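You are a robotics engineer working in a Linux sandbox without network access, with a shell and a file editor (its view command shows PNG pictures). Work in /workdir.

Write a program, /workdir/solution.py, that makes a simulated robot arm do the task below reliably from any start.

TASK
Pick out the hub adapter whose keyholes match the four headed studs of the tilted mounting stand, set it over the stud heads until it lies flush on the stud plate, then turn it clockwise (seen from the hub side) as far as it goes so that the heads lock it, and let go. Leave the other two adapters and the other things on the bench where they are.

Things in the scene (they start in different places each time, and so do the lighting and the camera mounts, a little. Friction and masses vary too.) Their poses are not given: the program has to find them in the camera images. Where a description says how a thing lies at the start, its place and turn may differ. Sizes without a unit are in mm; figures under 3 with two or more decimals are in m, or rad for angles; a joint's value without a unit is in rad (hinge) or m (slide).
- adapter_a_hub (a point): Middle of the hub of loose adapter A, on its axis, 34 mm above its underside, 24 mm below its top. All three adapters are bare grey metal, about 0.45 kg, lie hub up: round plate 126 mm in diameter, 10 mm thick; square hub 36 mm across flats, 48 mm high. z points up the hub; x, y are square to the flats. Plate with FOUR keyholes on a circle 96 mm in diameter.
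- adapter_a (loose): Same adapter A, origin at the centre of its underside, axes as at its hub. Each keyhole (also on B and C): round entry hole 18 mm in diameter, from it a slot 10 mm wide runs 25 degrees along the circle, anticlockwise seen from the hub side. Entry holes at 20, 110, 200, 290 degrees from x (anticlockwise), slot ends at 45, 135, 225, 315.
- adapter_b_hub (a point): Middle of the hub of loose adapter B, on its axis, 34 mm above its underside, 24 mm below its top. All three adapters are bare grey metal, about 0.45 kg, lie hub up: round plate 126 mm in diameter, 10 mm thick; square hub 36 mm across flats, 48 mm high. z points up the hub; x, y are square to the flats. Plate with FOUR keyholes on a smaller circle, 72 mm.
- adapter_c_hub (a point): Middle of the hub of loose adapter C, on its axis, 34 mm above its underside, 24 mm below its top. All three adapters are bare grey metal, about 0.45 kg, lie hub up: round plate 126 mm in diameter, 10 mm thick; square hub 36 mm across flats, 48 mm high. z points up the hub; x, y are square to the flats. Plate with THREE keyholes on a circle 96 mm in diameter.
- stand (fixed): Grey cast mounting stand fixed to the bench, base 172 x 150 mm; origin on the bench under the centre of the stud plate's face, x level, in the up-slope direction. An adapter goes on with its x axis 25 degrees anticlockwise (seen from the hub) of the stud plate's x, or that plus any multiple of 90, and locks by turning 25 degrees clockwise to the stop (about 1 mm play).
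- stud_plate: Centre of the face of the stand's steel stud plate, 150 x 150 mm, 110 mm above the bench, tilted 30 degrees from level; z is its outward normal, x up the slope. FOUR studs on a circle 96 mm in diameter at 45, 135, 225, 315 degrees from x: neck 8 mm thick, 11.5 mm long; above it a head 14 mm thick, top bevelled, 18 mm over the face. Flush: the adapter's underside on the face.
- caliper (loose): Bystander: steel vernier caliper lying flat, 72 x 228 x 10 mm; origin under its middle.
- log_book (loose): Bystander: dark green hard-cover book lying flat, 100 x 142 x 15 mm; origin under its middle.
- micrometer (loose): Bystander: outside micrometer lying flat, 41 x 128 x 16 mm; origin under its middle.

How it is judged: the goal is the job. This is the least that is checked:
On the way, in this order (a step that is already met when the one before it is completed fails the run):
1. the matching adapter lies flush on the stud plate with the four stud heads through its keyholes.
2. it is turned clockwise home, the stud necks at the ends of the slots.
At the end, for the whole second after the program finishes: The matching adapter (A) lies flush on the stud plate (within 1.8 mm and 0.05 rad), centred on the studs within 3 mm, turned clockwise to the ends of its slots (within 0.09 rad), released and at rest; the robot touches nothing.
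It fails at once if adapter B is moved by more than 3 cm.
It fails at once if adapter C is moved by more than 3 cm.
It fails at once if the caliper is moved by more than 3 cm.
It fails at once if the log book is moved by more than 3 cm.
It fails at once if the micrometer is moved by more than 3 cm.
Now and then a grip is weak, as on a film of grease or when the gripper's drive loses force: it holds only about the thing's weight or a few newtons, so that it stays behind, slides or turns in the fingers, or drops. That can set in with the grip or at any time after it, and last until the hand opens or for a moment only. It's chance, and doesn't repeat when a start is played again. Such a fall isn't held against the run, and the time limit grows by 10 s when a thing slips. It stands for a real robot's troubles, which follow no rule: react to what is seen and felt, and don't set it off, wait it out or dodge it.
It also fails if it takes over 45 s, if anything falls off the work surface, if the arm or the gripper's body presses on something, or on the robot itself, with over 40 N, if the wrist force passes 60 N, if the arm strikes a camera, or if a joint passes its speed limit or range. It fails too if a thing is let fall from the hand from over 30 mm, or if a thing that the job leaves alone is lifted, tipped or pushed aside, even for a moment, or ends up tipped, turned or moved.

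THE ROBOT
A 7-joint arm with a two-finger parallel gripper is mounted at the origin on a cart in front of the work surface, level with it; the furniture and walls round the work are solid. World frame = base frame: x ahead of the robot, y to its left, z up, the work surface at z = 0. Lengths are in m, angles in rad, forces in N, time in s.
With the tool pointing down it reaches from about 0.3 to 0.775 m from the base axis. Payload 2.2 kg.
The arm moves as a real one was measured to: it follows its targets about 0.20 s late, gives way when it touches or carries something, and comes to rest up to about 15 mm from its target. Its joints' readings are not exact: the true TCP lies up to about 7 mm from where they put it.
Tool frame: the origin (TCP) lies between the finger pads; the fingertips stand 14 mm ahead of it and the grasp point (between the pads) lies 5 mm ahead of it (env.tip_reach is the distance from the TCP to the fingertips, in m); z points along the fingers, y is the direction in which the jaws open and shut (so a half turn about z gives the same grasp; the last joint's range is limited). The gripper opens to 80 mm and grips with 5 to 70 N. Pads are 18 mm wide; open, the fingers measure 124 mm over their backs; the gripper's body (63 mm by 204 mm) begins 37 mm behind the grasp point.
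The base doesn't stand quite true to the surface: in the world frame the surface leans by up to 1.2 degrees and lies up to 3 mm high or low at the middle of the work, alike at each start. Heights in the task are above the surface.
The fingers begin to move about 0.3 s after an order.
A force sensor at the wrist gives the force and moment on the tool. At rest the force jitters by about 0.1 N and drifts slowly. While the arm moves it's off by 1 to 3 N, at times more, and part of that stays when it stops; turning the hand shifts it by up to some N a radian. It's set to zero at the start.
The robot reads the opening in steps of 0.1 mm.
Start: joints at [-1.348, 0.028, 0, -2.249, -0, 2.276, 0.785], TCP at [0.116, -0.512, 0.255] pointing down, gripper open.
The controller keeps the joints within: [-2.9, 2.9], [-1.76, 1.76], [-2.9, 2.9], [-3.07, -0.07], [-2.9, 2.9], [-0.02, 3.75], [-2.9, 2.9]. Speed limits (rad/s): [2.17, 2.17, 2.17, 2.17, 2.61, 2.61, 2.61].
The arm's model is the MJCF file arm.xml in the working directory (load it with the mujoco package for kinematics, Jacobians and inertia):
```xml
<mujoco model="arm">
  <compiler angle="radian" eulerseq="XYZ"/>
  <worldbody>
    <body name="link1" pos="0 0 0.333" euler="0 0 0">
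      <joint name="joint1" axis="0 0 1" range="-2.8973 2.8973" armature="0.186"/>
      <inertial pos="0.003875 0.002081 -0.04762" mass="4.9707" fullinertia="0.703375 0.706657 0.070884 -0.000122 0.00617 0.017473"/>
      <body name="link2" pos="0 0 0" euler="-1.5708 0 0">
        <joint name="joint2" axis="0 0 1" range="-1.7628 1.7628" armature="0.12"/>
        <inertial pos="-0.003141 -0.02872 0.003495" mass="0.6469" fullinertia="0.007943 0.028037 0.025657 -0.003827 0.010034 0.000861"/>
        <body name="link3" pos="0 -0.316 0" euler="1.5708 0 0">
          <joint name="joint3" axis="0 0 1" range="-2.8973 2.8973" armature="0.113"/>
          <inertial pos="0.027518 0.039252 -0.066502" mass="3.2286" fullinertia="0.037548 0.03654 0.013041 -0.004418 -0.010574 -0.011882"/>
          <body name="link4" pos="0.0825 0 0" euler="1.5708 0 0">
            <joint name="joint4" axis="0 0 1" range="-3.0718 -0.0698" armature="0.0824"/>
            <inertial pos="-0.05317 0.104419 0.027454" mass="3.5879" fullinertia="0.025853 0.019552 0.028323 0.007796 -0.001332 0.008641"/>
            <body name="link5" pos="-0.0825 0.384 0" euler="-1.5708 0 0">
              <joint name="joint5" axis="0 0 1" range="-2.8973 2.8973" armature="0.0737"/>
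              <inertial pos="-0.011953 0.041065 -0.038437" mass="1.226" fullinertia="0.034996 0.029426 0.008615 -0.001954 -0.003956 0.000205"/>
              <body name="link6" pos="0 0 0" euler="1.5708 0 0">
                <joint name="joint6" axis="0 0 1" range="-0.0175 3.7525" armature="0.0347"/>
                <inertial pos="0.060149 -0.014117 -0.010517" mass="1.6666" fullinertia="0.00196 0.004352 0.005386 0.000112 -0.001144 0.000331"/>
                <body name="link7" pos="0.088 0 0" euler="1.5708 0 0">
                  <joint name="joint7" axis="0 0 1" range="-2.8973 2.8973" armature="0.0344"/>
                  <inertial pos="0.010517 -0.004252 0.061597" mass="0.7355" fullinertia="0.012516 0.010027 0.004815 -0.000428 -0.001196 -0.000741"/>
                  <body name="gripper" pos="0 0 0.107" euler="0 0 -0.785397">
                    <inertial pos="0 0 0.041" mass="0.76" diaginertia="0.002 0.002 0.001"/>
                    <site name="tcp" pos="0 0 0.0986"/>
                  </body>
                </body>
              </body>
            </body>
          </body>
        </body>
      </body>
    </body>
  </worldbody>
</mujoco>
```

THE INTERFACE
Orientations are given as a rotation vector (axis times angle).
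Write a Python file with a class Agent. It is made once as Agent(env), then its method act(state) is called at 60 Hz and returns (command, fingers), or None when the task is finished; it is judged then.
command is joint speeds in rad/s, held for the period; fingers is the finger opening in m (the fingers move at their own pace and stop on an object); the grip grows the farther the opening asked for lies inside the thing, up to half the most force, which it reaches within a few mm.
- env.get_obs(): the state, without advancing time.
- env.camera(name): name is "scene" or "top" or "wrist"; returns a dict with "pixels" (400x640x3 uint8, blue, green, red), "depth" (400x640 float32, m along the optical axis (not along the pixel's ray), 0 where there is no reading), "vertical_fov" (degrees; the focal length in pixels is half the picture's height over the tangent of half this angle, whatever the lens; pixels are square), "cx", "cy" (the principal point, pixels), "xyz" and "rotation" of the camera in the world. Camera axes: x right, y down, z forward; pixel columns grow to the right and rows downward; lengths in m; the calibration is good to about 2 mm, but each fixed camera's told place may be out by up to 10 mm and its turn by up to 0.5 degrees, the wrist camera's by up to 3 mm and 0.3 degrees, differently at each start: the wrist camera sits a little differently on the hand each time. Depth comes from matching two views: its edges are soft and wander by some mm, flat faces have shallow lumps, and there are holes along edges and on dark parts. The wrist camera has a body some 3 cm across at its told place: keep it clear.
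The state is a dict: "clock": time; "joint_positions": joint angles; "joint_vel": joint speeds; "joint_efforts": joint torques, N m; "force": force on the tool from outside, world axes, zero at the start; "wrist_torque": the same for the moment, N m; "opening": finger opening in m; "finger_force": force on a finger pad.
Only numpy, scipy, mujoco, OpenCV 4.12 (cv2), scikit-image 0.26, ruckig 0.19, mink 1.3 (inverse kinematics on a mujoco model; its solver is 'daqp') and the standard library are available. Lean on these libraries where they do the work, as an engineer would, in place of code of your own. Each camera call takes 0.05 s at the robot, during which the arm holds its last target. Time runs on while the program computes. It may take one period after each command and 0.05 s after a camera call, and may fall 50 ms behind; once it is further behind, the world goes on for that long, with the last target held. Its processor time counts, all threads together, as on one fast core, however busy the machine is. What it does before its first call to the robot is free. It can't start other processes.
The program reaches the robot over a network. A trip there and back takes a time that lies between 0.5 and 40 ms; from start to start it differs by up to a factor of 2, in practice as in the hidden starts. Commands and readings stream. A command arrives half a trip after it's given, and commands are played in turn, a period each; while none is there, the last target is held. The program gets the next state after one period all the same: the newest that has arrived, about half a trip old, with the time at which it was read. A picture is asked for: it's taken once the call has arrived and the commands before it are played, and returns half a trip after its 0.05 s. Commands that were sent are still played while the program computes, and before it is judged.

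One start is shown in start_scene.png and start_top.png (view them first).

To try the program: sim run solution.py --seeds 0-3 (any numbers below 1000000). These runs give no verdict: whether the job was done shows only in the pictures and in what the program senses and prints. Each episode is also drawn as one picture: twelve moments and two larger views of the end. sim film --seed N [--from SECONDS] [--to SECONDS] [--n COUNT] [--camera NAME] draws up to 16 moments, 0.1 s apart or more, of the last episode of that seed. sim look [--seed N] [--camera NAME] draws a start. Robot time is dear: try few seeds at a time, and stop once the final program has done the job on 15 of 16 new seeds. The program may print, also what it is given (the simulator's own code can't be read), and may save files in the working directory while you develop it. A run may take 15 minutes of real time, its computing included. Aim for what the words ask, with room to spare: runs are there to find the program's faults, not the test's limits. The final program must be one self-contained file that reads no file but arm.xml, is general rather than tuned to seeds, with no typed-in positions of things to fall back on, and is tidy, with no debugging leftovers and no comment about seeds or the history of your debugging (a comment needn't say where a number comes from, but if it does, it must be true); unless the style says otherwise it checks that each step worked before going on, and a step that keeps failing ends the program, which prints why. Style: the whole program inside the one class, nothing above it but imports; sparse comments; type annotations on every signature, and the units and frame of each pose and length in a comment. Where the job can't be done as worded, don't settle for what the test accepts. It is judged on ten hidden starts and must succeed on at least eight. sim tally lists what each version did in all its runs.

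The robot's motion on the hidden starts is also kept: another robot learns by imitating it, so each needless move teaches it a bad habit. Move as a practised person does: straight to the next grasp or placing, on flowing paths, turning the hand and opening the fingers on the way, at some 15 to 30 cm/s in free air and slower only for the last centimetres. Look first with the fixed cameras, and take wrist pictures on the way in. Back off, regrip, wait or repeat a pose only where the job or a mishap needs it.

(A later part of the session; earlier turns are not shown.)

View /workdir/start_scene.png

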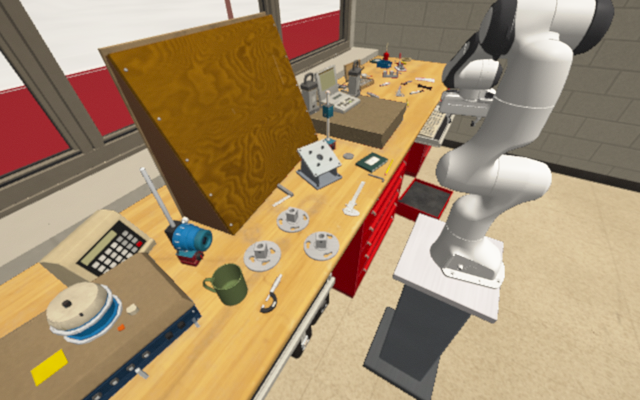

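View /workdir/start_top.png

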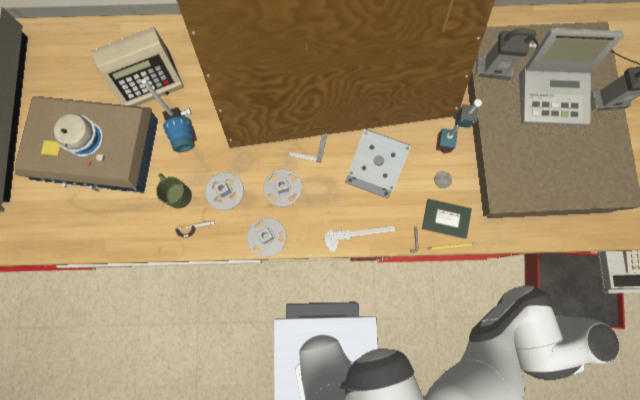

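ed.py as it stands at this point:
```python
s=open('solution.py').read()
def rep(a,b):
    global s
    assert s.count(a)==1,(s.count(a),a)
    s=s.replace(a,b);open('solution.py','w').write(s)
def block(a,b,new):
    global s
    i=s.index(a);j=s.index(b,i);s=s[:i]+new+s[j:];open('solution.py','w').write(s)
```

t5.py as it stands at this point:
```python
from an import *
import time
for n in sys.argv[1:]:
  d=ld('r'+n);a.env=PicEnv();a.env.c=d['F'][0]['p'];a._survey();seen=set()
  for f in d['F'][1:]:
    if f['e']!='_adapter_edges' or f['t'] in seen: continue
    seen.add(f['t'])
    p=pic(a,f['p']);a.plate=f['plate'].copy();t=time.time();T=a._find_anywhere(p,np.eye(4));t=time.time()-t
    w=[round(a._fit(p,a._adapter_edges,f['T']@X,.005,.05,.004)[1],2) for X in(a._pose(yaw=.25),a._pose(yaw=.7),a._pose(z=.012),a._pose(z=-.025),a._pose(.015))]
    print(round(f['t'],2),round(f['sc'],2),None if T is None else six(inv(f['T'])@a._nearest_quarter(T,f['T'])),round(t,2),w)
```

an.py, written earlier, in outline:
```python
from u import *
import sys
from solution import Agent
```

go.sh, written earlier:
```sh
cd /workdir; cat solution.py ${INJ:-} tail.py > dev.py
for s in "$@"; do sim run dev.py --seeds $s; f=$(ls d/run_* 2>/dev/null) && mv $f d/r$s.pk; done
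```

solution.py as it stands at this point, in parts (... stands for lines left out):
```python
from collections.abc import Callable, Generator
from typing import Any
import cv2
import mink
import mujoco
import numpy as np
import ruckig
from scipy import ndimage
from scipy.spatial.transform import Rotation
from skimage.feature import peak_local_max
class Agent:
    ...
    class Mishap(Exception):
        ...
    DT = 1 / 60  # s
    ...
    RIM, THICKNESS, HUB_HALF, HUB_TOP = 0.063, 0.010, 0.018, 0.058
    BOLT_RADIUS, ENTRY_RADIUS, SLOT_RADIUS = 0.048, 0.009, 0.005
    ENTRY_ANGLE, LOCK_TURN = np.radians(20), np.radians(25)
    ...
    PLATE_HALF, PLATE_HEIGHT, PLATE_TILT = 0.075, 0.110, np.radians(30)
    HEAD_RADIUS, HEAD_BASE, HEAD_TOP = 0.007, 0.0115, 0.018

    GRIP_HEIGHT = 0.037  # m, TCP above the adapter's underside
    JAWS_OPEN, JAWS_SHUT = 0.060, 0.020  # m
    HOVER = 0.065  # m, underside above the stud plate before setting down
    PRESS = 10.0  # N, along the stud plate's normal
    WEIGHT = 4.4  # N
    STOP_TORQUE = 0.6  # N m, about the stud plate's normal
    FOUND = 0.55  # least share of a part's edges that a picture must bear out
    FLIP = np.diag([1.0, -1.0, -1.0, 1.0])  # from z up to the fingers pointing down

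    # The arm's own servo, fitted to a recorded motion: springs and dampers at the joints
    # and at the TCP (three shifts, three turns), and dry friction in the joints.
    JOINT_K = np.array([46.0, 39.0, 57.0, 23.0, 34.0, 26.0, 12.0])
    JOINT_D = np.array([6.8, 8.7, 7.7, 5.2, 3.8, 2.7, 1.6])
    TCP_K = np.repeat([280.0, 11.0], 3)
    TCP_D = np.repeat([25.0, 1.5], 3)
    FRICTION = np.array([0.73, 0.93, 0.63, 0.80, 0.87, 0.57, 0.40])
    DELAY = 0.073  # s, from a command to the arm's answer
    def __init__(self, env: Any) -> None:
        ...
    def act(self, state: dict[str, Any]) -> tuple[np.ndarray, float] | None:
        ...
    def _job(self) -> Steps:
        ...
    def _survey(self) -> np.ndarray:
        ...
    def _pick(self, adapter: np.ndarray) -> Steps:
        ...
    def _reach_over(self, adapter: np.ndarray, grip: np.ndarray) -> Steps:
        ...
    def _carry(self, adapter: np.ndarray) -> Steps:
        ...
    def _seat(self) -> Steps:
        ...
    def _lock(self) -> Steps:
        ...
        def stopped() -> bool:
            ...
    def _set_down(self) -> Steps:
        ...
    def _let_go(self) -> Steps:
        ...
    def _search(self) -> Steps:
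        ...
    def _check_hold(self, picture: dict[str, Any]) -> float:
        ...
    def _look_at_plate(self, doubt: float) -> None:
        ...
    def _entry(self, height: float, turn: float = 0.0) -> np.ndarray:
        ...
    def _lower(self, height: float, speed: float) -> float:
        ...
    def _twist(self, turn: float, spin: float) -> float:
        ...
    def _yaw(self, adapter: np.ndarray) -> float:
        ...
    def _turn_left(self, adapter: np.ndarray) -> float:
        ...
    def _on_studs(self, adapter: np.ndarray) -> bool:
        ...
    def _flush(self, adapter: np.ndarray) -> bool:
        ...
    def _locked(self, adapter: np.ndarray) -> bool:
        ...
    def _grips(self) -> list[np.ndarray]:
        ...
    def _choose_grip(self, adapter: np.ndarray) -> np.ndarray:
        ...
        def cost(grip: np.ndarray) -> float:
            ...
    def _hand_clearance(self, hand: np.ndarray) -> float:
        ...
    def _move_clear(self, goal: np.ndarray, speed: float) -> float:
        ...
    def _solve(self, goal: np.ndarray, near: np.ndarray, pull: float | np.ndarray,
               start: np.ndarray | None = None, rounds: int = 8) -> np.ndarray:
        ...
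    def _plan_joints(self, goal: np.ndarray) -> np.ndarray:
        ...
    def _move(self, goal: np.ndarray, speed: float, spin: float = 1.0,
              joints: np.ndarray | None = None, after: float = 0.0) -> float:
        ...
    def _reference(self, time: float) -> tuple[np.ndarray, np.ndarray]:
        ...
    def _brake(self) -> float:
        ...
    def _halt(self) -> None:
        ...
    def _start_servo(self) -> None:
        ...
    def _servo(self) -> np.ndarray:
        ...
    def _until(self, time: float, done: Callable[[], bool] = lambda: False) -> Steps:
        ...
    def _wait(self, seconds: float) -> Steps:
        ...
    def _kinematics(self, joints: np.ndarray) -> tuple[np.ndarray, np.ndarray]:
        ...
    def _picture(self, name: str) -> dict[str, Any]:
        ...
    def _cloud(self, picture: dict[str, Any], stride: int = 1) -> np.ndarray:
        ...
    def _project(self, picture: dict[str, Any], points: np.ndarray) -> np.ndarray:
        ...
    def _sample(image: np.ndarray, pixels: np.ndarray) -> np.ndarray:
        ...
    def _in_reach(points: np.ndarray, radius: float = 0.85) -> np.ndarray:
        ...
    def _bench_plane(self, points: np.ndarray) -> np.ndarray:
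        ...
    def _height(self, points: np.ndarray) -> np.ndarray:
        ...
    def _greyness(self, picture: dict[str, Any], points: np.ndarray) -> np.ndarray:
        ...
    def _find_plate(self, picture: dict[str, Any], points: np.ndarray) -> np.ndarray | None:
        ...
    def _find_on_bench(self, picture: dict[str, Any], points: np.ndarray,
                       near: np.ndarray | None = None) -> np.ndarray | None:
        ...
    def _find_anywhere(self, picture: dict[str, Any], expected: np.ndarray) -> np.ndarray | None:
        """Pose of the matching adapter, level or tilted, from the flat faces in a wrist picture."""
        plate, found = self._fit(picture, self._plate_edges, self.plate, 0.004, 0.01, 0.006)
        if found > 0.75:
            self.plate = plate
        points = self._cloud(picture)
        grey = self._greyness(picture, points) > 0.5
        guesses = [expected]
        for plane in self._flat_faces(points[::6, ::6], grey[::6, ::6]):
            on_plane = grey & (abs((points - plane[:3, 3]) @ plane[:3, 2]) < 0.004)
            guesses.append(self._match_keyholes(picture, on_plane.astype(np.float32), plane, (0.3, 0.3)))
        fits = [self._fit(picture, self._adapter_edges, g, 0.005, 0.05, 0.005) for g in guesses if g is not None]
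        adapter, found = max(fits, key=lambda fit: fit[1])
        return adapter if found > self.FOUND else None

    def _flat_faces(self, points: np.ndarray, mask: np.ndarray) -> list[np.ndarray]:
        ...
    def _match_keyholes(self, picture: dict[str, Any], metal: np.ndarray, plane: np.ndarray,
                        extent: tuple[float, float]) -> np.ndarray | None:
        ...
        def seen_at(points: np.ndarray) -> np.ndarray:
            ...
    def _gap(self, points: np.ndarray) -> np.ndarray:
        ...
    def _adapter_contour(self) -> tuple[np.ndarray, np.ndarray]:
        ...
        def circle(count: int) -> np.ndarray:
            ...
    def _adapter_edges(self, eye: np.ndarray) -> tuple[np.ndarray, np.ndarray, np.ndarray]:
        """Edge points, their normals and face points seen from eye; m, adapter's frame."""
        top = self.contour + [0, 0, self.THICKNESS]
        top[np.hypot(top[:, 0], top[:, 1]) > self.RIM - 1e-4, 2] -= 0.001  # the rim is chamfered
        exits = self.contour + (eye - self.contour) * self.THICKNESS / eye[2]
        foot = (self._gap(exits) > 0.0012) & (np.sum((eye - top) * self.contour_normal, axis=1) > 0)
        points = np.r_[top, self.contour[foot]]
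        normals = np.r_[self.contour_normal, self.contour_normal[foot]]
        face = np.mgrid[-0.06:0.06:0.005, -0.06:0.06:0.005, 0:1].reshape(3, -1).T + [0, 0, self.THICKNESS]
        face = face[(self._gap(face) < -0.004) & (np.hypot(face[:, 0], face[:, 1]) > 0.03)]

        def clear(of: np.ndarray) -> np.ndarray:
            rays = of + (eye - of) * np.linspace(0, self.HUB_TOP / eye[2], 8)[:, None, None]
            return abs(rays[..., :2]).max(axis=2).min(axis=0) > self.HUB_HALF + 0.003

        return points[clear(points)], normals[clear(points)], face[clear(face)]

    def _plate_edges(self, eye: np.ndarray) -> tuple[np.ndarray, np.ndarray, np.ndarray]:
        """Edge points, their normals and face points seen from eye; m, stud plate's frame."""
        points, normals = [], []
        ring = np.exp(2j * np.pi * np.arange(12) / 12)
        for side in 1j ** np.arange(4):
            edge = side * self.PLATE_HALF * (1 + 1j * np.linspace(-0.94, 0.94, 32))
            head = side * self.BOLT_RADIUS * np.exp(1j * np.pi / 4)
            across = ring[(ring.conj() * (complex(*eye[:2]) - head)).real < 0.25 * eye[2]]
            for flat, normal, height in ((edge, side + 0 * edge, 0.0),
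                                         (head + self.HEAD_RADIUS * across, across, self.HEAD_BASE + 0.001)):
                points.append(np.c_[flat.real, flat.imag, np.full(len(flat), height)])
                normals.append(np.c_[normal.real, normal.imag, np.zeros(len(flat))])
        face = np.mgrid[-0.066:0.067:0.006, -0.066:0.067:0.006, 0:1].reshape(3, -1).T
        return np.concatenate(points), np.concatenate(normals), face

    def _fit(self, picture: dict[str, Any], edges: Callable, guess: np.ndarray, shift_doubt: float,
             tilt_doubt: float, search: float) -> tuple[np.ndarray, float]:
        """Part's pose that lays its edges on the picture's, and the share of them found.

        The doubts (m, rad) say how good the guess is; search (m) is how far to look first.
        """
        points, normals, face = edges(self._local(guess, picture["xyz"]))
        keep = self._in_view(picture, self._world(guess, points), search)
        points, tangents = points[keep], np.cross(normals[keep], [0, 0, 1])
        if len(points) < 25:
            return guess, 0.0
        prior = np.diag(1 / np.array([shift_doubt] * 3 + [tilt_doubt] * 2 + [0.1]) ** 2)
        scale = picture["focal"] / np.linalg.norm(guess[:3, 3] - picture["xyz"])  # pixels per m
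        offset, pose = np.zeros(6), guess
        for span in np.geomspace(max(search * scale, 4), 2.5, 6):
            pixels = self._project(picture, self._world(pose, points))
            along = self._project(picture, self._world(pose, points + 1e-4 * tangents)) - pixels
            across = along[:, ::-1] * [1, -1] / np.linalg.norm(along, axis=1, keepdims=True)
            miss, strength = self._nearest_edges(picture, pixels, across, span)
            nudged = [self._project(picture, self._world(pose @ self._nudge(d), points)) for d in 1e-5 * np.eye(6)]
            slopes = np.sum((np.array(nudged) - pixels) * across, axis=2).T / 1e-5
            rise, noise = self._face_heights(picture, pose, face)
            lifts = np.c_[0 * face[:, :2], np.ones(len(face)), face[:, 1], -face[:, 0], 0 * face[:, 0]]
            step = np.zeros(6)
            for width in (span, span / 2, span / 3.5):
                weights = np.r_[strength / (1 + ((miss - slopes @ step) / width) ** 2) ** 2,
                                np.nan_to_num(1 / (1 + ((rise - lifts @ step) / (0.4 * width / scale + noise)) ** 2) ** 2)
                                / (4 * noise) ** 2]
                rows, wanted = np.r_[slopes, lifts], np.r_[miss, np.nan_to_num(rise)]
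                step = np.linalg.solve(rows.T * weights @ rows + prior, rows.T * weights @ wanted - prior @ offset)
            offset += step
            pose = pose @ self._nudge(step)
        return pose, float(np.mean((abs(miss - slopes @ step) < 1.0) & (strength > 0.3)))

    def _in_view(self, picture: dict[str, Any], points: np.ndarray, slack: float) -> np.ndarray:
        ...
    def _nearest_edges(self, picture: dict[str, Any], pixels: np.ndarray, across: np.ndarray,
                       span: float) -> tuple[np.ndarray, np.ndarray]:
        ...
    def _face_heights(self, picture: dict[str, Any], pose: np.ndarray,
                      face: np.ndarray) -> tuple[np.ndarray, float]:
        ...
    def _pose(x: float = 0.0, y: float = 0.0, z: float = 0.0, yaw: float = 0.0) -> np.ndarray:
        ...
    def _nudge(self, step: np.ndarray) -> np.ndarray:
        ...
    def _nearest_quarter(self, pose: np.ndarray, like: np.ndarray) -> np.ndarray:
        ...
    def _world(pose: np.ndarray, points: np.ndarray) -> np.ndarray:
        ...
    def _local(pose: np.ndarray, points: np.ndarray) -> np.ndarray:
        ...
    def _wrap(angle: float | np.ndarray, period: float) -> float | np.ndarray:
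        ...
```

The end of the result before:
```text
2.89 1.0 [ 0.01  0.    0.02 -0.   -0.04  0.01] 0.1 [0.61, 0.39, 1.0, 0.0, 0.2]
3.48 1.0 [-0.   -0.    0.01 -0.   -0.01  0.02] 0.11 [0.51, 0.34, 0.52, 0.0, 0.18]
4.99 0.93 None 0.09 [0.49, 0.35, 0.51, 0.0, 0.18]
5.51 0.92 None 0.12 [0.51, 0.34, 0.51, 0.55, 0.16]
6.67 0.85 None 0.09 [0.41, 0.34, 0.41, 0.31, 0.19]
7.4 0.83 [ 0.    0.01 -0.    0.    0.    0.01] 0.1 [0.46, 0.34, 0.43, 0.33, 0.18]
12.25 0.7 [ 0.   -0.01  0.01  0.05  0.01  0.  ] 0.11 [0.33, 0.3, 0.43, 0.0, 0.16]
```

```bash
cd /workdir; python - <<'E'
from ed import *
rep('''            on_plane = grey & (abs((points - plane[:3, 3]) @ plane[:3, 2]) < 0.004)
            guesses.append(self._match_keyholes(picture, on_plane.astype(np.float32), plane, (0.3, 0.3)))
''','''            rise = (points - plane[:3, 3]) @ plane[:3, 2]  # m
            metal = np.select([grey & (abs(rise) < 0.004), rise > 0.004], [1.0, 0.7])  # hidden: likely metal
            guesses.append(self._match_keyholes(picture, metal.astype(np.float32), plane, (0.3, 0.3)))
''')
rep('''        return pose, float(np.mean((abs(miss - slopes @ step) < 1.0) & (strength > 0.3)))
''','''        on_edges = np.mean((abs(miss - slopes @ step) < 1.0) & (strength > 0.3))
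        on_face = np.sum(abs(rise) < 0.001 + 2 * noise) / max(np.sum(rise < 0.006), 10)
        return pose, float(on_edges * min(on_face / 0.9, 1.0))
''')
rep("and the share of them found.","and the share of it borne out.")
rep("FOUND = 0.55","FOUND = 0.5")
E
OMP_NUM_THREADS=1 python t5.py 1; bash go.sh 0 2 3; for s in 0 2 3; do python an.py $s; done
```

View /workdir/m.png

```text
2.89 1.0 [ 0.01  0.    0.02 -0.   -0.04  0.01] 0.2 [0.61, 0.29, 1.0, 0.0, 0.16]
3.48 1.0 [-0.   -0.    0.01 -0.   -0.01  0.02] 0.12 [0.51, 0.26, 0.3, 0.0, 0.15]
4.99 0.93 [-0.    0.01 -0.01 -0.01  0.01  0.01] 0.09 [0.49, 0.27, 0.28, 0.0, 0.13]
5.51 0.92 [ 0.   -0.02 -0.03  0.    0.01 -0.1 ] 0.11 [0.51, 0.27, 0.29, 0.0, 0.12]
6.67 0.85 [-0.01 -0.03 -0.04  0.02 -0.02 -0.13] 0.09 [0.4, 0.27, 0.15, 0.0, 0.14]
7.4 0.83 [ 0.   -0.04 -0.07 -0.02  0.   -0.19] 0.11 [0.46, 0.26, 0.14, 0.0, 0.15]
12.25 0.7 [ 0.   -0.01  0.01  0.05  0.01  0.  ] 0.16 [0.31, 0.24, 0.16, 0.0, 0.13]
seed 0: ran (13.99 s, 0.1 s of it while the program computed)
  peaks (forces smoothed over 0.04 s; joint_speed as a share of its limit): {'wrist_N': 14.31, 'joint_speed': 0.36}
  printed:
    12.5 s: the adapter is seen flush and turned home
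    0.0: 0.12:_pick/_reach_over 3.74:_pick 4.97:_carry 7.37:_seat 9.35:_lock 11.14:_let_go 12.54:
seed 0 drawn, picture: /workdir/pics/film_9_0.png
1 run
seed 2: ran (14.3 s, 0.16 s of it while the program computed)
  peaks (forces smoothed over 0.04 s; joint_speed as a share of its limit): {'wrist_N': 8.93, 'joint_speed': 0.36}
  printed:
    12.9 s: the adapter is seen flush and turned home
    0.0: 0.21:_pick/_reach_over 4.04:_pick 5.28:_carry 8.4:_seat 9.72:_lock 11.49:_let_go 12.88:
seed 2 drawn, picture: /workdir/pics/film_10_2.png
1 run
seed 3: ran (14.15 s, 0.09 s of it while the program computed)
  peaks (forces smoothed over 0.04 s; joint_speed as a share of its limit): {'wrist_N': 14.05, 'joint_speed': 0.32}
  printed:
    12.7 s: the adapter is seen flush and turned home
    0.0: 0.12:_pick/_reach_over 3.69:_pick 4.92:_carry 7.55:_seat 9.52:_lock 11.3:_let_go 12.7:
seed 3 drawn, picture: /workdir/pics/film_11_3.png
1 run
== 0
0.00 pl 0.95 d [-3.6 -0.1  1.   3.7  0.3  0.6] world [ 568.3 -107.6  111.5  -49.8  -29.6   -1.6] 
3.19 ad 0.96 d [ 0.8  2.6 -2.6 -0.6 -1.2 -0.2] hand [  -2.7   14.9 -184.1   89.8   -1.6   -0.7] 
3.74 ad 0.97 d [-1.1  0.6  0.2  0.  -0.  -0. ] hand [  -1.3   -1.8 -115.8   90.    -0.1    0. ] 
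4.97 ad 0.90 d [-1.2  0.6  0.2  0.1  0.   0.1] hand [ -1.   -1.5 -36.1  90.1   0.1   0.1] 
5.36 ad 0.92 d [ 0.  0.  0. -0. -0.  0.] hand [ -1.   -1.5 -36.1  90.1   0.    0.2] 
6.70 ad 0.80 d [0.1 0.1 0.  0.  0.  0. ] hand [ -1.1  -1.4 -36.1  90.1   0.1   0.2] [-26.7  12.7  78.1 113.2  -1.    2.5]
6.70 pl 0.95 d [-0.9 -2.7  1.7  0.5 -0.3  2. ] world [ 566.8 -105.8  113.6  -49.1  -29.9    0.2] 
7.37 ad 0.80 d [-0.   0.1 -0.  -0.  -0.   0. ] hand [ -1.2  -1.4 -36.1  90.1   0.    0.2] [  0.4  -0.3  33.8 114.9   0.4   0.2]
7.37 pl 0.94 d [-0.6 -1.4  0.7  0.1  0.1  0.1] world [ 565.2 -106.1  114.   -49.   -29.8    0.2] 
8.70 ad 0.65 d [-0.1  0.4  0.8  0.1  0.9  1.4] hand [ -1.6  -1.5 -35.3  90.2   1.    1.7] [ -0.3  -0.2   0.4 115.1   0.9   1.5]
8.70 pl 0.89 d [-0.1 -1.  -0.1  0.   0.   0.1] world [ 564.4 -106.7  113.8  -49.   -29.7    0.2] 
9.35 ad 0.70 d [-0.   0.6 -0.4 -0.1 -0.5  0.6] hand [ -2.2  -1.6 -35.7  90.1   0.4   2.3] [ -0.3   0.9   0.4 115.   -0.5   0.4]
9.35 pl 0.90 d [-0.4 -0.2 -0.   0.   0.   0. ] world [ 564.  -106.6  113.7  -49.   -29.7    0.2] 
12.54 pl 0.90 d [-0.8  2.2  0.1  0.  -0.1  0.1] world [ 565.1 -104.6  113.3  -49.   -29.8    0.3] 
12.54 ad 0.68 d [ 1.3  1.1 -0.9  3.3  0.2  0.4] hand [ -3.2  -0.5 -97.2  93.4   0.7   2.9] [-1.7 -0.1 -0.3 92.4 -0.   0.6]
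12.54 ad 0.69 d [ 0.9  0.1  0.5  1.6 -0.2 -0.7] hand [ -3.2  -0.4 -97.2 -86.5  -0.8  -2.8] [ -1.7  -0.1  -0.2 -87.6  -0.   -0.5]
== 2
0.00 pl 0.99 d [-3.6 -2.  -0.   0.   0.3 -0.1] world [ 604.7 -218.3  115.7  -46.8  -29.7   -0.1] 
3.49 ad 0.97 d [-1.3 -1.  -2.1  0.6  0.3  1.3] hand [   3.9    9.4 -191.1  -88.6    0.4    2. ] 
4.04 ad 0.97 d [ 0.8 -1.5 -0.4  0.   0.2 -0.1] hand [  -1.5   -2.2 -115.7  -90.1    0.2   -0.1] 
5.28 ad 0.91 d [ 0.9 -1.5  0.2  0.  -0.3 -0.5] hand [ -2.2  -0.8 -36.2 -89.8  -0.3  -0.6] 
5.67 ad 0.91 d [ 0. -0. -0.  0.  0.  0.] hand [ -2.2  -0.8 -36.2 -89.8  -0.3  -0.6] 
7.77 ad 0.82 d [-0.1 -0.1 -0.   0.1 -0.1 -0.2] hand [ -2.4  -0.7 -36.2 -89.8  -0.4  -0.8] [-23.   17.2  75.1 -64.    2.1  -2.5]
7.77 pl 0.90 d [ 2.4 -4.3  5.2  0.3 -1.1  0.6] world [ 600.3 -222.5  115.5  -46.4  -30.8    0.3] 
8.40 ad 0.79 d [-0.  -0.  -0.  -0.1  0.1  0.2] hand [ -2.4  -0.7 -36.3 -89.9  -0.3  -0.6] [  0.2  -0.2  34.  -65.3   0.2  -0.2]
8.40 pl 0.98 d [-1.3 -0.5 -0.3  0.1 -0.2  0. ] world [ 599.3 -222.1  114.5  -46.4  -31.     0.3] 
9.72 ad 0.79 d [ 0.  -0.4  0.3  0.2 -0.2 -1.2] hand [ -2.7  -0.8 -36.  -89.7  -0.5  -1.8] [ -0.1  -0.3   0.1 -64.8  -0.3  -1.2]
9.72 pl 0.92 d [-0.5 -0.4  0.1  0.   0.1 -0.2] world [ 598.7 -222.   114.3  -46.3  -30.9    0. ] 
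12.88 pl 0.95 d [-0.2  1.8  0.2 -0.   0.2 -0.1] world [ 599.8 -220.6  114.4  -46.4  -30.7   -0.1] 
12.88 ad 0.65 d [-0.7 -0.5 -0.2  3.1 -0.5 -0.2] hand [ -2.3  -1.  -96.8 -86.7  -1.4  -1.6] [ -1.5   0.1   0.1 -87.5  -0.1  -0.2]
12.88 ad 0.66 d [ 0.6 -1.5 -0.6  1.1 -0.1  0.4] hand [ -2.3  -1.  -96.8 -86.7  -1.4  -1.6] [ -1.5   0.1   0.2 -87.5  -0.1  -0.2]
== 3
0.00 pl 0.97 d [-2.9  1.1 -0.2 -0.3  0.5 -0.1] world [ 587.2 -227.4  124.2  -28.2  -29.5    0.1] 
3.15 ad 0.96 d [-0.4 -2.6 -2.   0.4  1.3  0.4] hand [  -1.4   23.6 -193.6  -89.3    1.6    0.8] 
3.69 ad 0.96 d [ 1.1 -0.7  0.1  0.   0.3 -0. ] hand [  -0.2    0.5 -117.3  -89.8    0.7    0.1] 
4.92 ad 0.91 d [ 0.5 -0.9  0.   0.2 -0.1 -0.2] hand [ -1.2  -0.6 -36.5 -89.8  -0.2  -0.4] 
5.31 ad 0.92 d [-0.1 -0.2 -2.7 -0.1  0.2  0. ] hand [ -1.4  -0.5 -39.2 -89.9   0.1  -0.4] 
6.91 ad 0.85 d [-0.1 -0.2  0.1 -0.  -0.  -0.4] hand [ -1.6  -0.4 -39.1 -89.9   0.   -0.8] [-12.8  26.3  67.8 -68.5   1.6  -2.9]
6.91 pl 0.95 d [-1.4 -6.1  3.3  0.  -0.7 -0.3] world [ 592.3 -223.4  117.3  -28.1  -30.2   -0.2] 
7.55 ad 0.79 d [-0.1  0.1 -0.  -0.   0.1  0.4] hand [ -1.5  -0.3 -39.1 -90.    0.1  -0.4] [ -0.4   0.5  33.7 -64.9   0.3   0.1]
7.55 pl 0.99 d [-0.8 -0.6  0.3  0.1 -0.3  0. ] world [ 591.3 -223.5  117.1  -28.   -30.5   -0.3] 
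8.88 ad 0.69 d [ 0.  -0.3  0.7  0.1 -0.6 -1.2] hand [ -1.8  -0.3 -38.4 -89.9  -0.5  -1.6] [ -0.4  -0.4   0.4 -65.   -0.6  -1.2]
8.88 pl 0.93 d [-0.7 -0.3 -0.1  0.  -0.  -0. ] world [ 590.7 -223.5  116.7  -28.   -30.5   -0.3] 
9.52 ad 0.72 d [ 0.1 -0.5 -0.2 -0.1  0.1 -0.6] hand [ -2.3  -0.4 -38.6 -90.   -0.4  -2.1] [  0.4  -0.1   0.4 -65.4   0.   -0.6]
9.52 pl 0.89 d [-0.2 -0.1 -0.  -0.   0.  -0. ] world [ 590.5 -223.5  116.6  -28.   -30.5   -0.3] 
12.70 pl 0.96 d [ 0.7  0.6  0.2 -0.   0.   0. ] world [ 591.2 -223.2  117.1  -28.   -30.5   -0.3] 
12.70 ad 0.71 d [-0.7  0.  -0.7  3.2  0.  -0.1] hand [  -2.    -0.8 -100.1  -86.8   -0.8   -2.2] [ -1.6   0.    0.  -87.7   0.   -0.3]
12.70 ad 0.70 d [ 1.8 -1.7  0.1  1.2  0.   0.1] hand [  -2.    -0.8 -100.1  -86.8   -0.7   -2.2] [ -1.6   0.   -0.  -87.7   0.1  -0.3]
```

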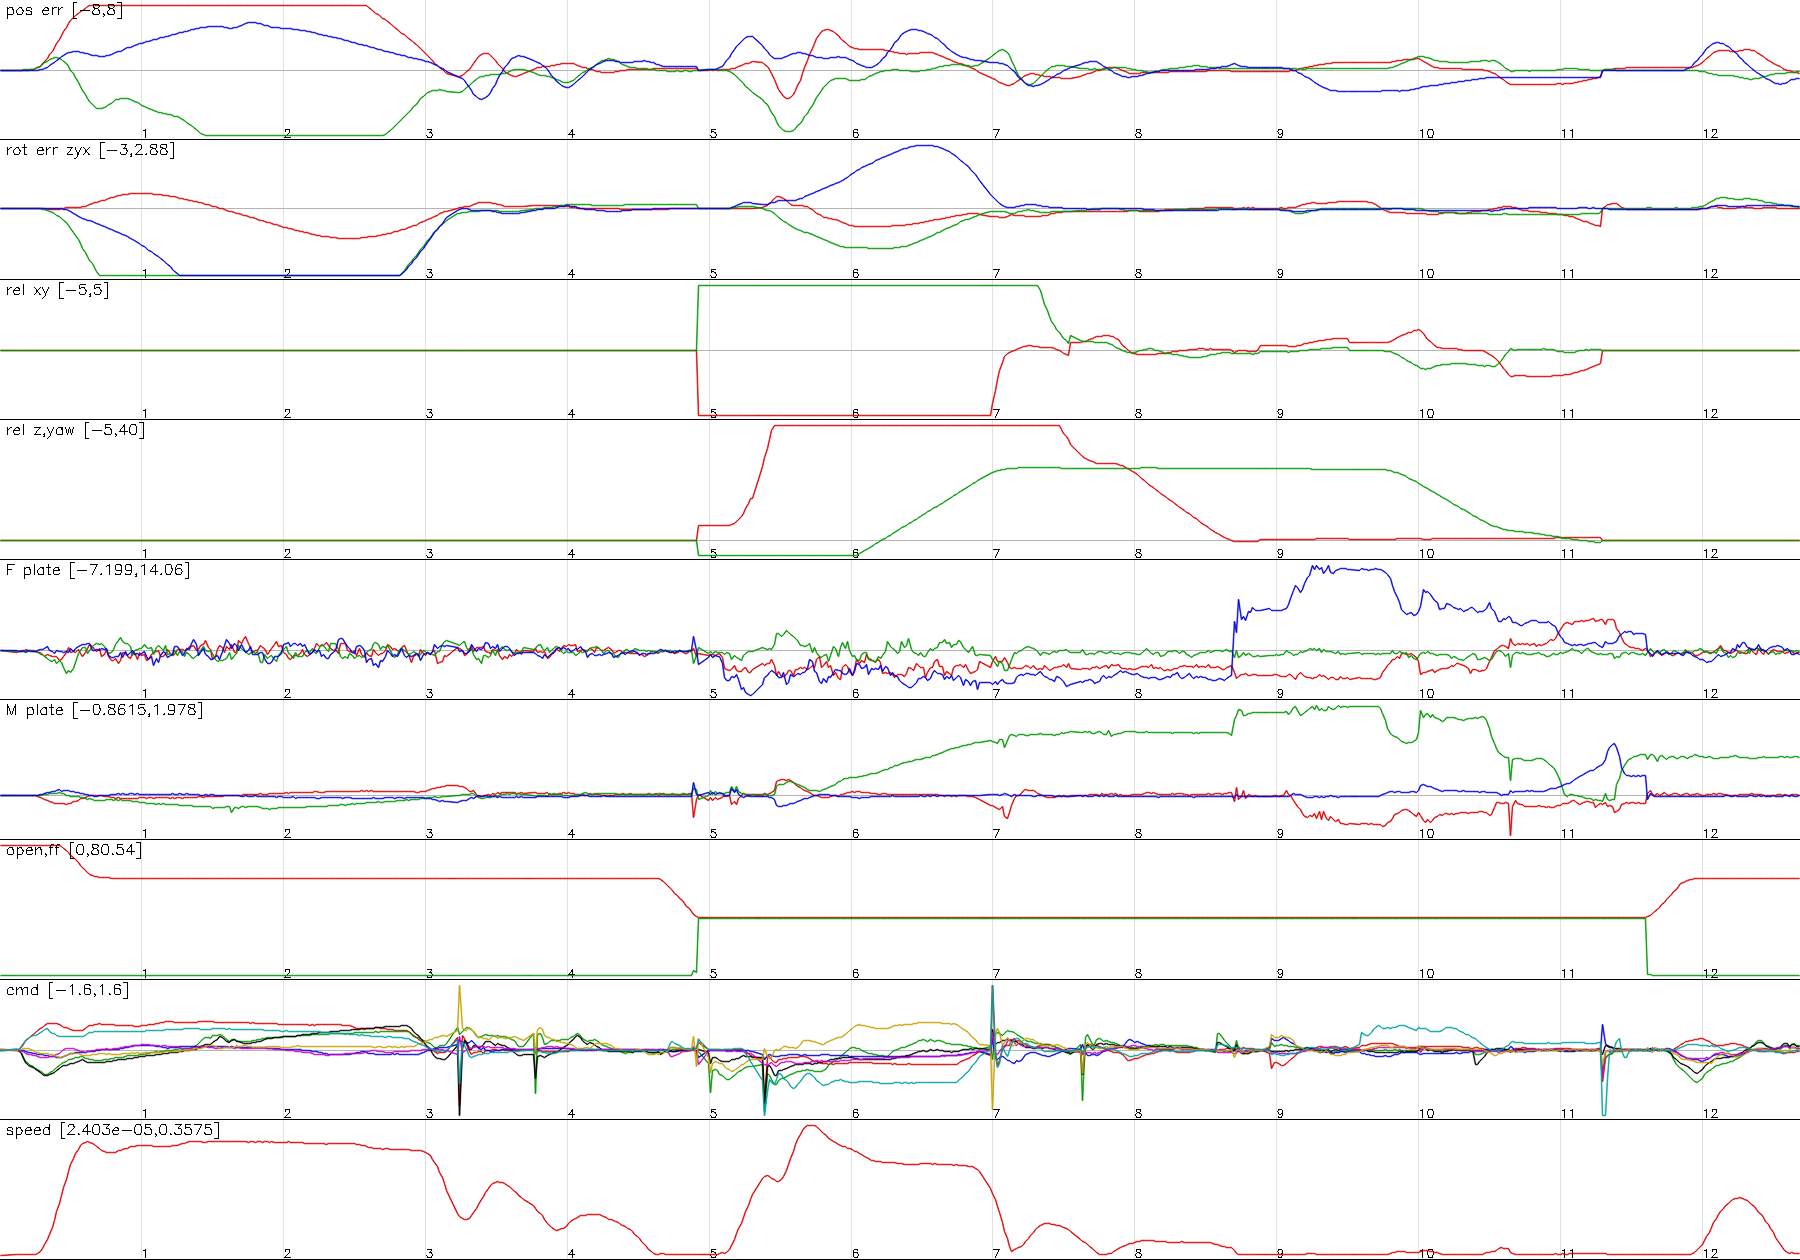

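```bash
cd /workdir; cat > t6.py <<'E'
from an import *
ims=[]
for n in sys.argv[1:]:
  d=ld('r'+n);print(n)
  for f in d['F'][3:]:
    p=pic(a,f['p']);e=getattr(a,f['e']);face=e(a._local(f['T'],p['xyz']))[2];r,no=a._face_heights(p,f['T'],face);k=abs(r)<.002
    X=np.c_[np.ones(len(r)),face[:,1],-face[:,0]]
    for w in(.001,.0006): c=np.linalg.lstsq(X[k],r[k])[0];k=abs(r-X@c)<w
    print(round(f['t'],2),f['e'][1:3],k.sum(),'dz,rx,ry',(c*[1e3,57.3,57.3]).round(2),'sd',((r-X@c)[k].std()*1e3).round(2))
    if f['e'][1]=='a' and 8.5<f['t']<10 : g=(p,e,f['T'])
  ims.append(draw(a,*g,3)[300:1100,500:1500])
cv2.imwrite('m.png',np.hstack(ims[:2]))
E
python t6.py 0 2 3
```

View /workdir/m.png

```text
0
4.97 ad 78 dz,rx,ry [-0.31 -0.52  0.13] sd 0.31
5.36 ad 90 dz,rx,ry [-0.05 -0.02 -0.07] sd 0.31
6.7 ad 80 dz,rx,ry [-0.03 -0.04  0.06] sd 0.3
6.7 pl 135 dz,rx,ry [-0.3   0.18 -0.01] sd 0.32
7.37 ad 72 dz,rx,ry [ 0.04 -0.14  0.04] sd 0.33
7.37 pl 55 dz,rx,ry [-0.22 -0.1   0.22] sd 0.29
8.7 ad 77 dz,rx,ry [-0.78 -1.36 -1.15] sd 0.35
8.7 pl 67 dz,rx,ry [-0.29 -0.04  0.15] sd 0.32
9.35 ad 83 dz,rx,ry [-0.28 -0.43 -0.02] sd 0.32
9.35 pl 75 dz,rx,ry [-0.34  0.02  0.02] sd 0.33
12.54 pl 89 dz,rx,ry [-0.47  0.    0.06] sd 0.32
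12.54 ad 88 dz,rx,ry [-0.33 -0.52  0.1 ] sd 0.32
12.54 ad 89 dz,rx,ry [-0.38  0.47 -0.08] sd 0.32
2
5.28 ad 80 dz,rx,ry [ 0.58  0.02 -0.11] sd 0.28
5.67 ad 84 dz,rx,ry [ 0.57 -0.02 -0.1 ] sd 0.33
7.77 ad 74 dz,rx,ry [0.6  0.33 0.01] sd 0.3
7.77 pl 103 dz,rx,ry [ 0.42 -0.43  0.17] sd 0.31
8.4 ad 85 dz,rx,ry [ 0.66  0.11 -0.02] sd 0.33
8.4 pl 53 dz,rx,ry [ 0.85 -0.36  0.26] sd 0.32
9.72 ad 80 dz,rx,ry [0.55 0.52 0.01] sd 0.31
9.72 pl 73 dz,rx,ry [ 0.64 -0.37  0.31] sd 0.32
12.88 pl 93 dz,rx,ry [ 0.65 -0.04  0.27] sd 0.33
12.88 ad 99 dz,rx,ry [ 0.27 -0.1  -0.18] sd 0.3
12.88 ad 99 dz,rx,ry [ 0.3  -0.14 -0.22] sd 0.3
3
4.92 ad 86 dz,rx,ry [0.04 0.27 0.02] sd 0.31
5.31 ad 76 dz,rx,ry [ 0.17  0.08 -0.03] sd 0.33
6.91 ad 80 dz,rx,ry [0.08 0.5  0.09] sd 0.32
6.91 pl 97 dz,rx,ry [-0.23  0.19 -0.1 ] sd 0.34
7.55 ad 81 dz,rx,ry [ 0.08  0.17 -0.09] sd 0.3
7.55 pl 50 dz,rx,ry [ 0.15 -0.23  0.27] sd 0.31
8.88 ad 80 dz,rx,ry [-0.46  0.95  0.45] sd 0.34
8.88 pl 77 dz,rx,ry [-0.08 -0.16  0.1 ] sd 0.33
9.52 ad 78 dz,rx,ry [-0.39  0.89  0.18] sd 0.29
9.52 pl 68 dz,rx,ry [ 0.02 -0.19  0.21] sd 0.32
12.7 pl 93 dz,rx,ry [-0.11 -0.04  0.16] sd 0.35
12.7 ad 100 dz,rx,ry [-0.24  0.29  0.08] sd 0.33
12.7 ad 99 dz,rx,ry [-0.2   0.28  0.02] sd 0.34
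```

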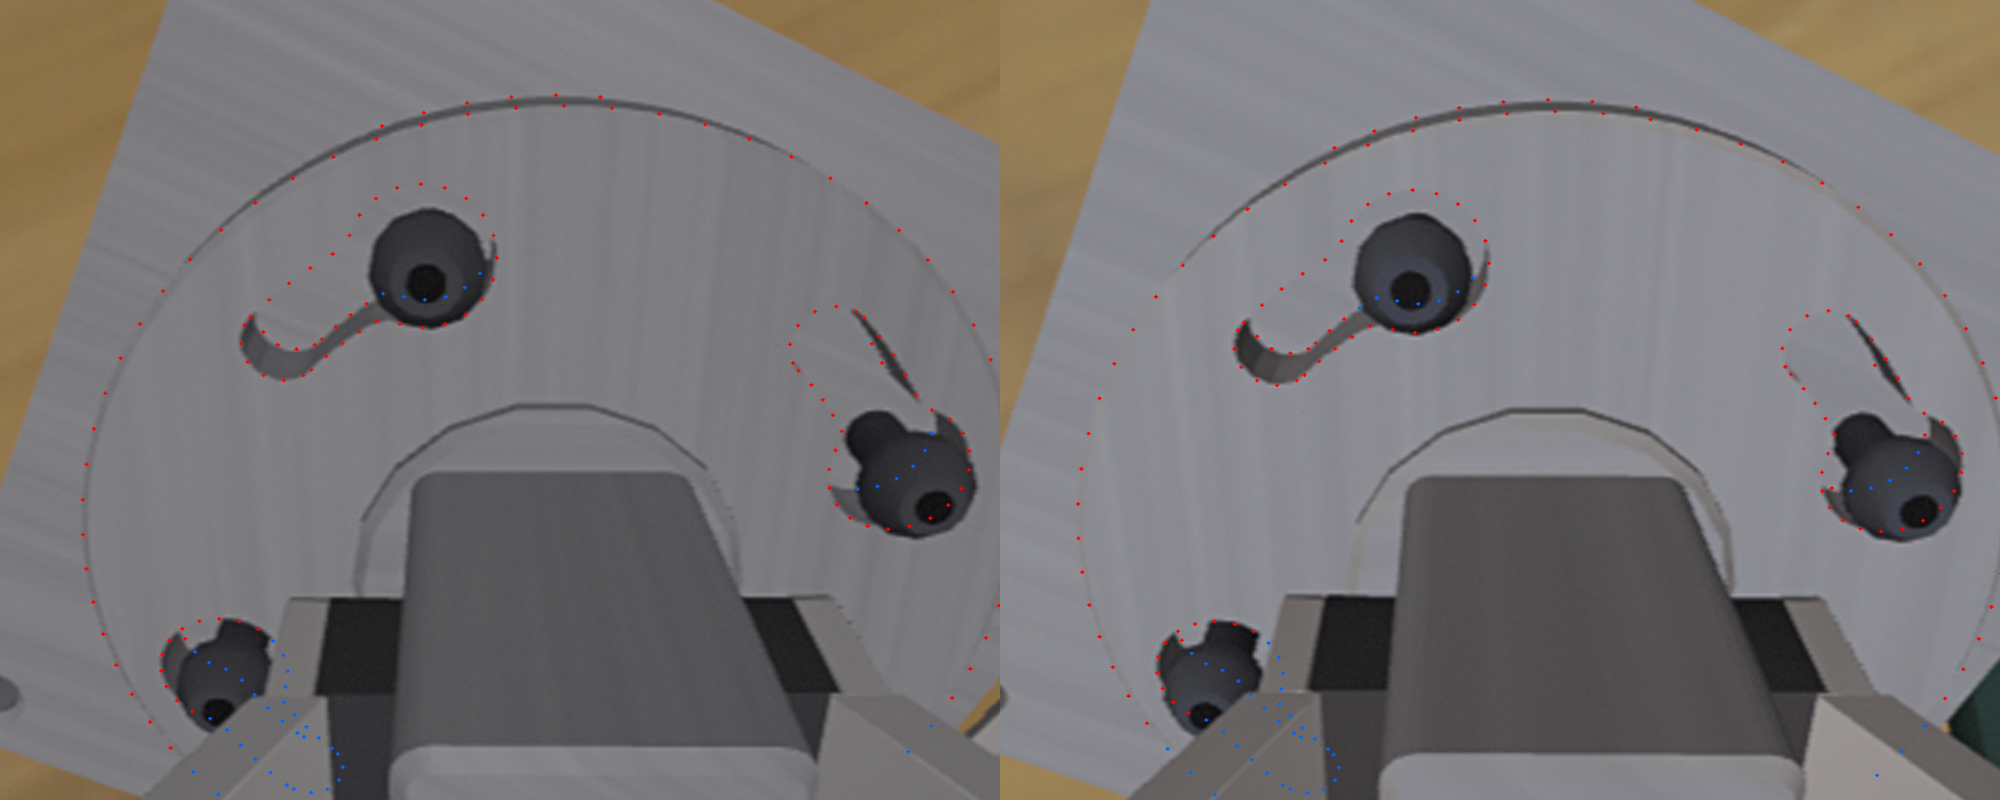

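```bash
cd /workdir; python - <<'E'
from ed import *
rep("/ (4 * noise) ** 2]","/ noise ** 2]")
rep("[-0.06:0.06:0.005, -0.06:0.06:0.005, 0:1]","[-0.06:0.06:0.004, -0.06:0.06:0.004, 0:1]")
rep("[-0.066:0.067:0.006, -0.066:0.067:0.006, 0:1]","[-0.07:0.071:0.005, -0.07:0.071:0.005, 0:1]")
E
cat > t7.py <<'E'
from an import *
for n in sys.argv[1:]:
  d=ld('r'+n);print(n);o={}
  for f in d['F'][1:]:
    p=pic(a,f['p']);T,sc=a._fit(p,getattr(a,f['e']),f['g'],*f['a']);o.setdefault(f['t'],{})[f['e'][1]]=(T,round(sc,2),f['p']['pose']@inv(f['mount'])@a.FLIP)
  for t,x in o.items(): print(round(t,2),x['a'][1],six(inv(x['a'][2])@x['a'][0]).round(1),*((x['p'][1],six(inv(x['p'][0])@x['a'][0]).round(1),six(x['p'][0]).round(1)) if 'p' in x else ()))
E
python t7.py 0 2 3
```

```text
0
3.19 0.97 [  -2.7   14.9 -184.1   89.9   -1.4   -0.8]
3.74 0.95 [  -1.3   -1.8 -115.9   90.     0.1   -0. ]
4.97 0.89 [ -1.   -1.5 -36.2  90.1   0.1   0. ]
5.36 0.91 [ -1.   -1.5 -36.2  90.1   0.1   0.1]
6.7 0.79 [ -1.1  -1.4 -36.1  90.1   0.1  -0. ] 0.96 [-25.4  18.5  76.  112.7   0.9   3.2] [ 566.8 -105.9  113.5  -49.1  -29.8    0.2]
7.37 0.81 [ -1.2  -1.4 -36.   90.2   0.2   0.3] 0.94 [  0.8   1.1  33.5 114.9   0.6   0.2] [ 565.2 -106.1  113.8  -49.   -29.7    0.1]
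8.7 0.71 [ -1.3  -1.4 -36.1  90.1   0.    0.4] 0.91 [ -0.    1.   -0.1 115.    0.    0. ] [ 564.5 -106.8  113.7  -49.   -29.6    0.1]
9.35 0.7 [ -2.1  -1.5 -36.   90.2   0.2   1.7] 0.9 [  0.1   1.1   0.4 115.   -0.8  -0.2] [ 564.1 -106.6  113.5  -49.   -29.7    0.1]
12.54 0.64 [ -3.2  -0.6 -97.6 -86.5  -0.7  -2.5] 0.93 [ -1.7  -0.2  -0.1 -87.5   0.   -0.1] [ 565.2 -104.8  112.9  -49.   -29.7    0.3]
2
3.49 0.93 [   4.2    9.2 -189.8  -88.5    0.2    1.5]
4.04 0.83 [  -1.4   -2.3 -114.5  -90.    -0.1   -0.4]
5.28 0.86 [ -2.1  -0.8 -35.7 -89.8  -0.3  -0.7]
5.67 0.87 [ -2.1  -0.8 -35.7 -89.8  -0.3  -0.5]
7.77 0.7 [ -2.2  -0.7 -35.6 -89.8  -0.2  -0.6] 0.88 [-24.1  21.9  70.3 -64.4   2.5  -3.1] [ 600.2 -222.2  115.9  -46.5  -30.5   -0. ]
8.4 0.71 [ -2.3  -0.6 -35.6 -89.9  -0.2  -0.7] 0.92 [  1.5   0.2  34.5 -65.3   0.6  -0.2] [ 599.2 -221.9  115.   -46.4  -30.8   -0.1]
9.72 0.75 [ -2.5  -0.7 -35.6 -89.8  -0.6  -1.1] 0.96 [  0.5   0.3   0.2 -65.   -0.1  -0.2] [ 598.6 -222.   114.5  -46.3  -30.8   -0.1]
12.88 0.66 [ -2.2  -0.9 -96.4 -86.8  -1.4  -1.6] 0.97 [ -1.4   0.1   0.  -87.5   0.   -0.1] [ 599.7 -220.4  114.8  -46.4  -30.5   -0.2]
3
3.15 0.96 [  -1.3   23.6 -193.3  -89.3    1.8    0.7]
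3.69 0.96 [  -0.2    0.5 -117.3  -89.8    0.6    0.2]
4.92 0.9 [ -1.1  -0.6 -36.5 -89.8  -0.1  -0.1]
5.31 0.93 [ -1.3  -0.5 -39.1 -89.9   0.   -0.2]
6.91 0.85 [ -1.5  -0.4 -39.1 -89.9  -0.   -0.4] 0.97 [-10.4  32.4  64.8 -68.6   2.   -3.2] [ 592.3 -223.4  117.3  -28.1  -30.2   -0.1]
7.55 0.8 [ -1.5  -0.3 -39.  -89.9   0.   -0.5] 0.96 [  0.5   1.   33.6 -65.    0.4  -0.1] [ 591.3 -223.5  117.1  -28.   -30.4   -0.3]
8.88 0.7 [ -1.6  -0.2 -39.  -89.8   0.   -0.4] 0.94 [  0.5   0.    0.  -64.9  -0.1   0.1] [ 590.7 -223.5  116.6  -28.   -30.4   -0.4]
9.52 0.71 [ -2.2  -0.4 -38.8 -90.   -0.2  -1.4] 0.94 [  0.7   0.    0.3 -65.4   0.3   0.2] [ 590.6 -223.5  116.6  -28.   -30.4   -0.4]
12.7 0.67 [  -2.1   -0.8 -100.2  -86.8   -0.8   -2.1] 0.95 [ -1.6   0.   -0.  -87.7   0.1  -0.2] [ 591.3 -223.2  117.   -28.   -30.5   -0.4]
```

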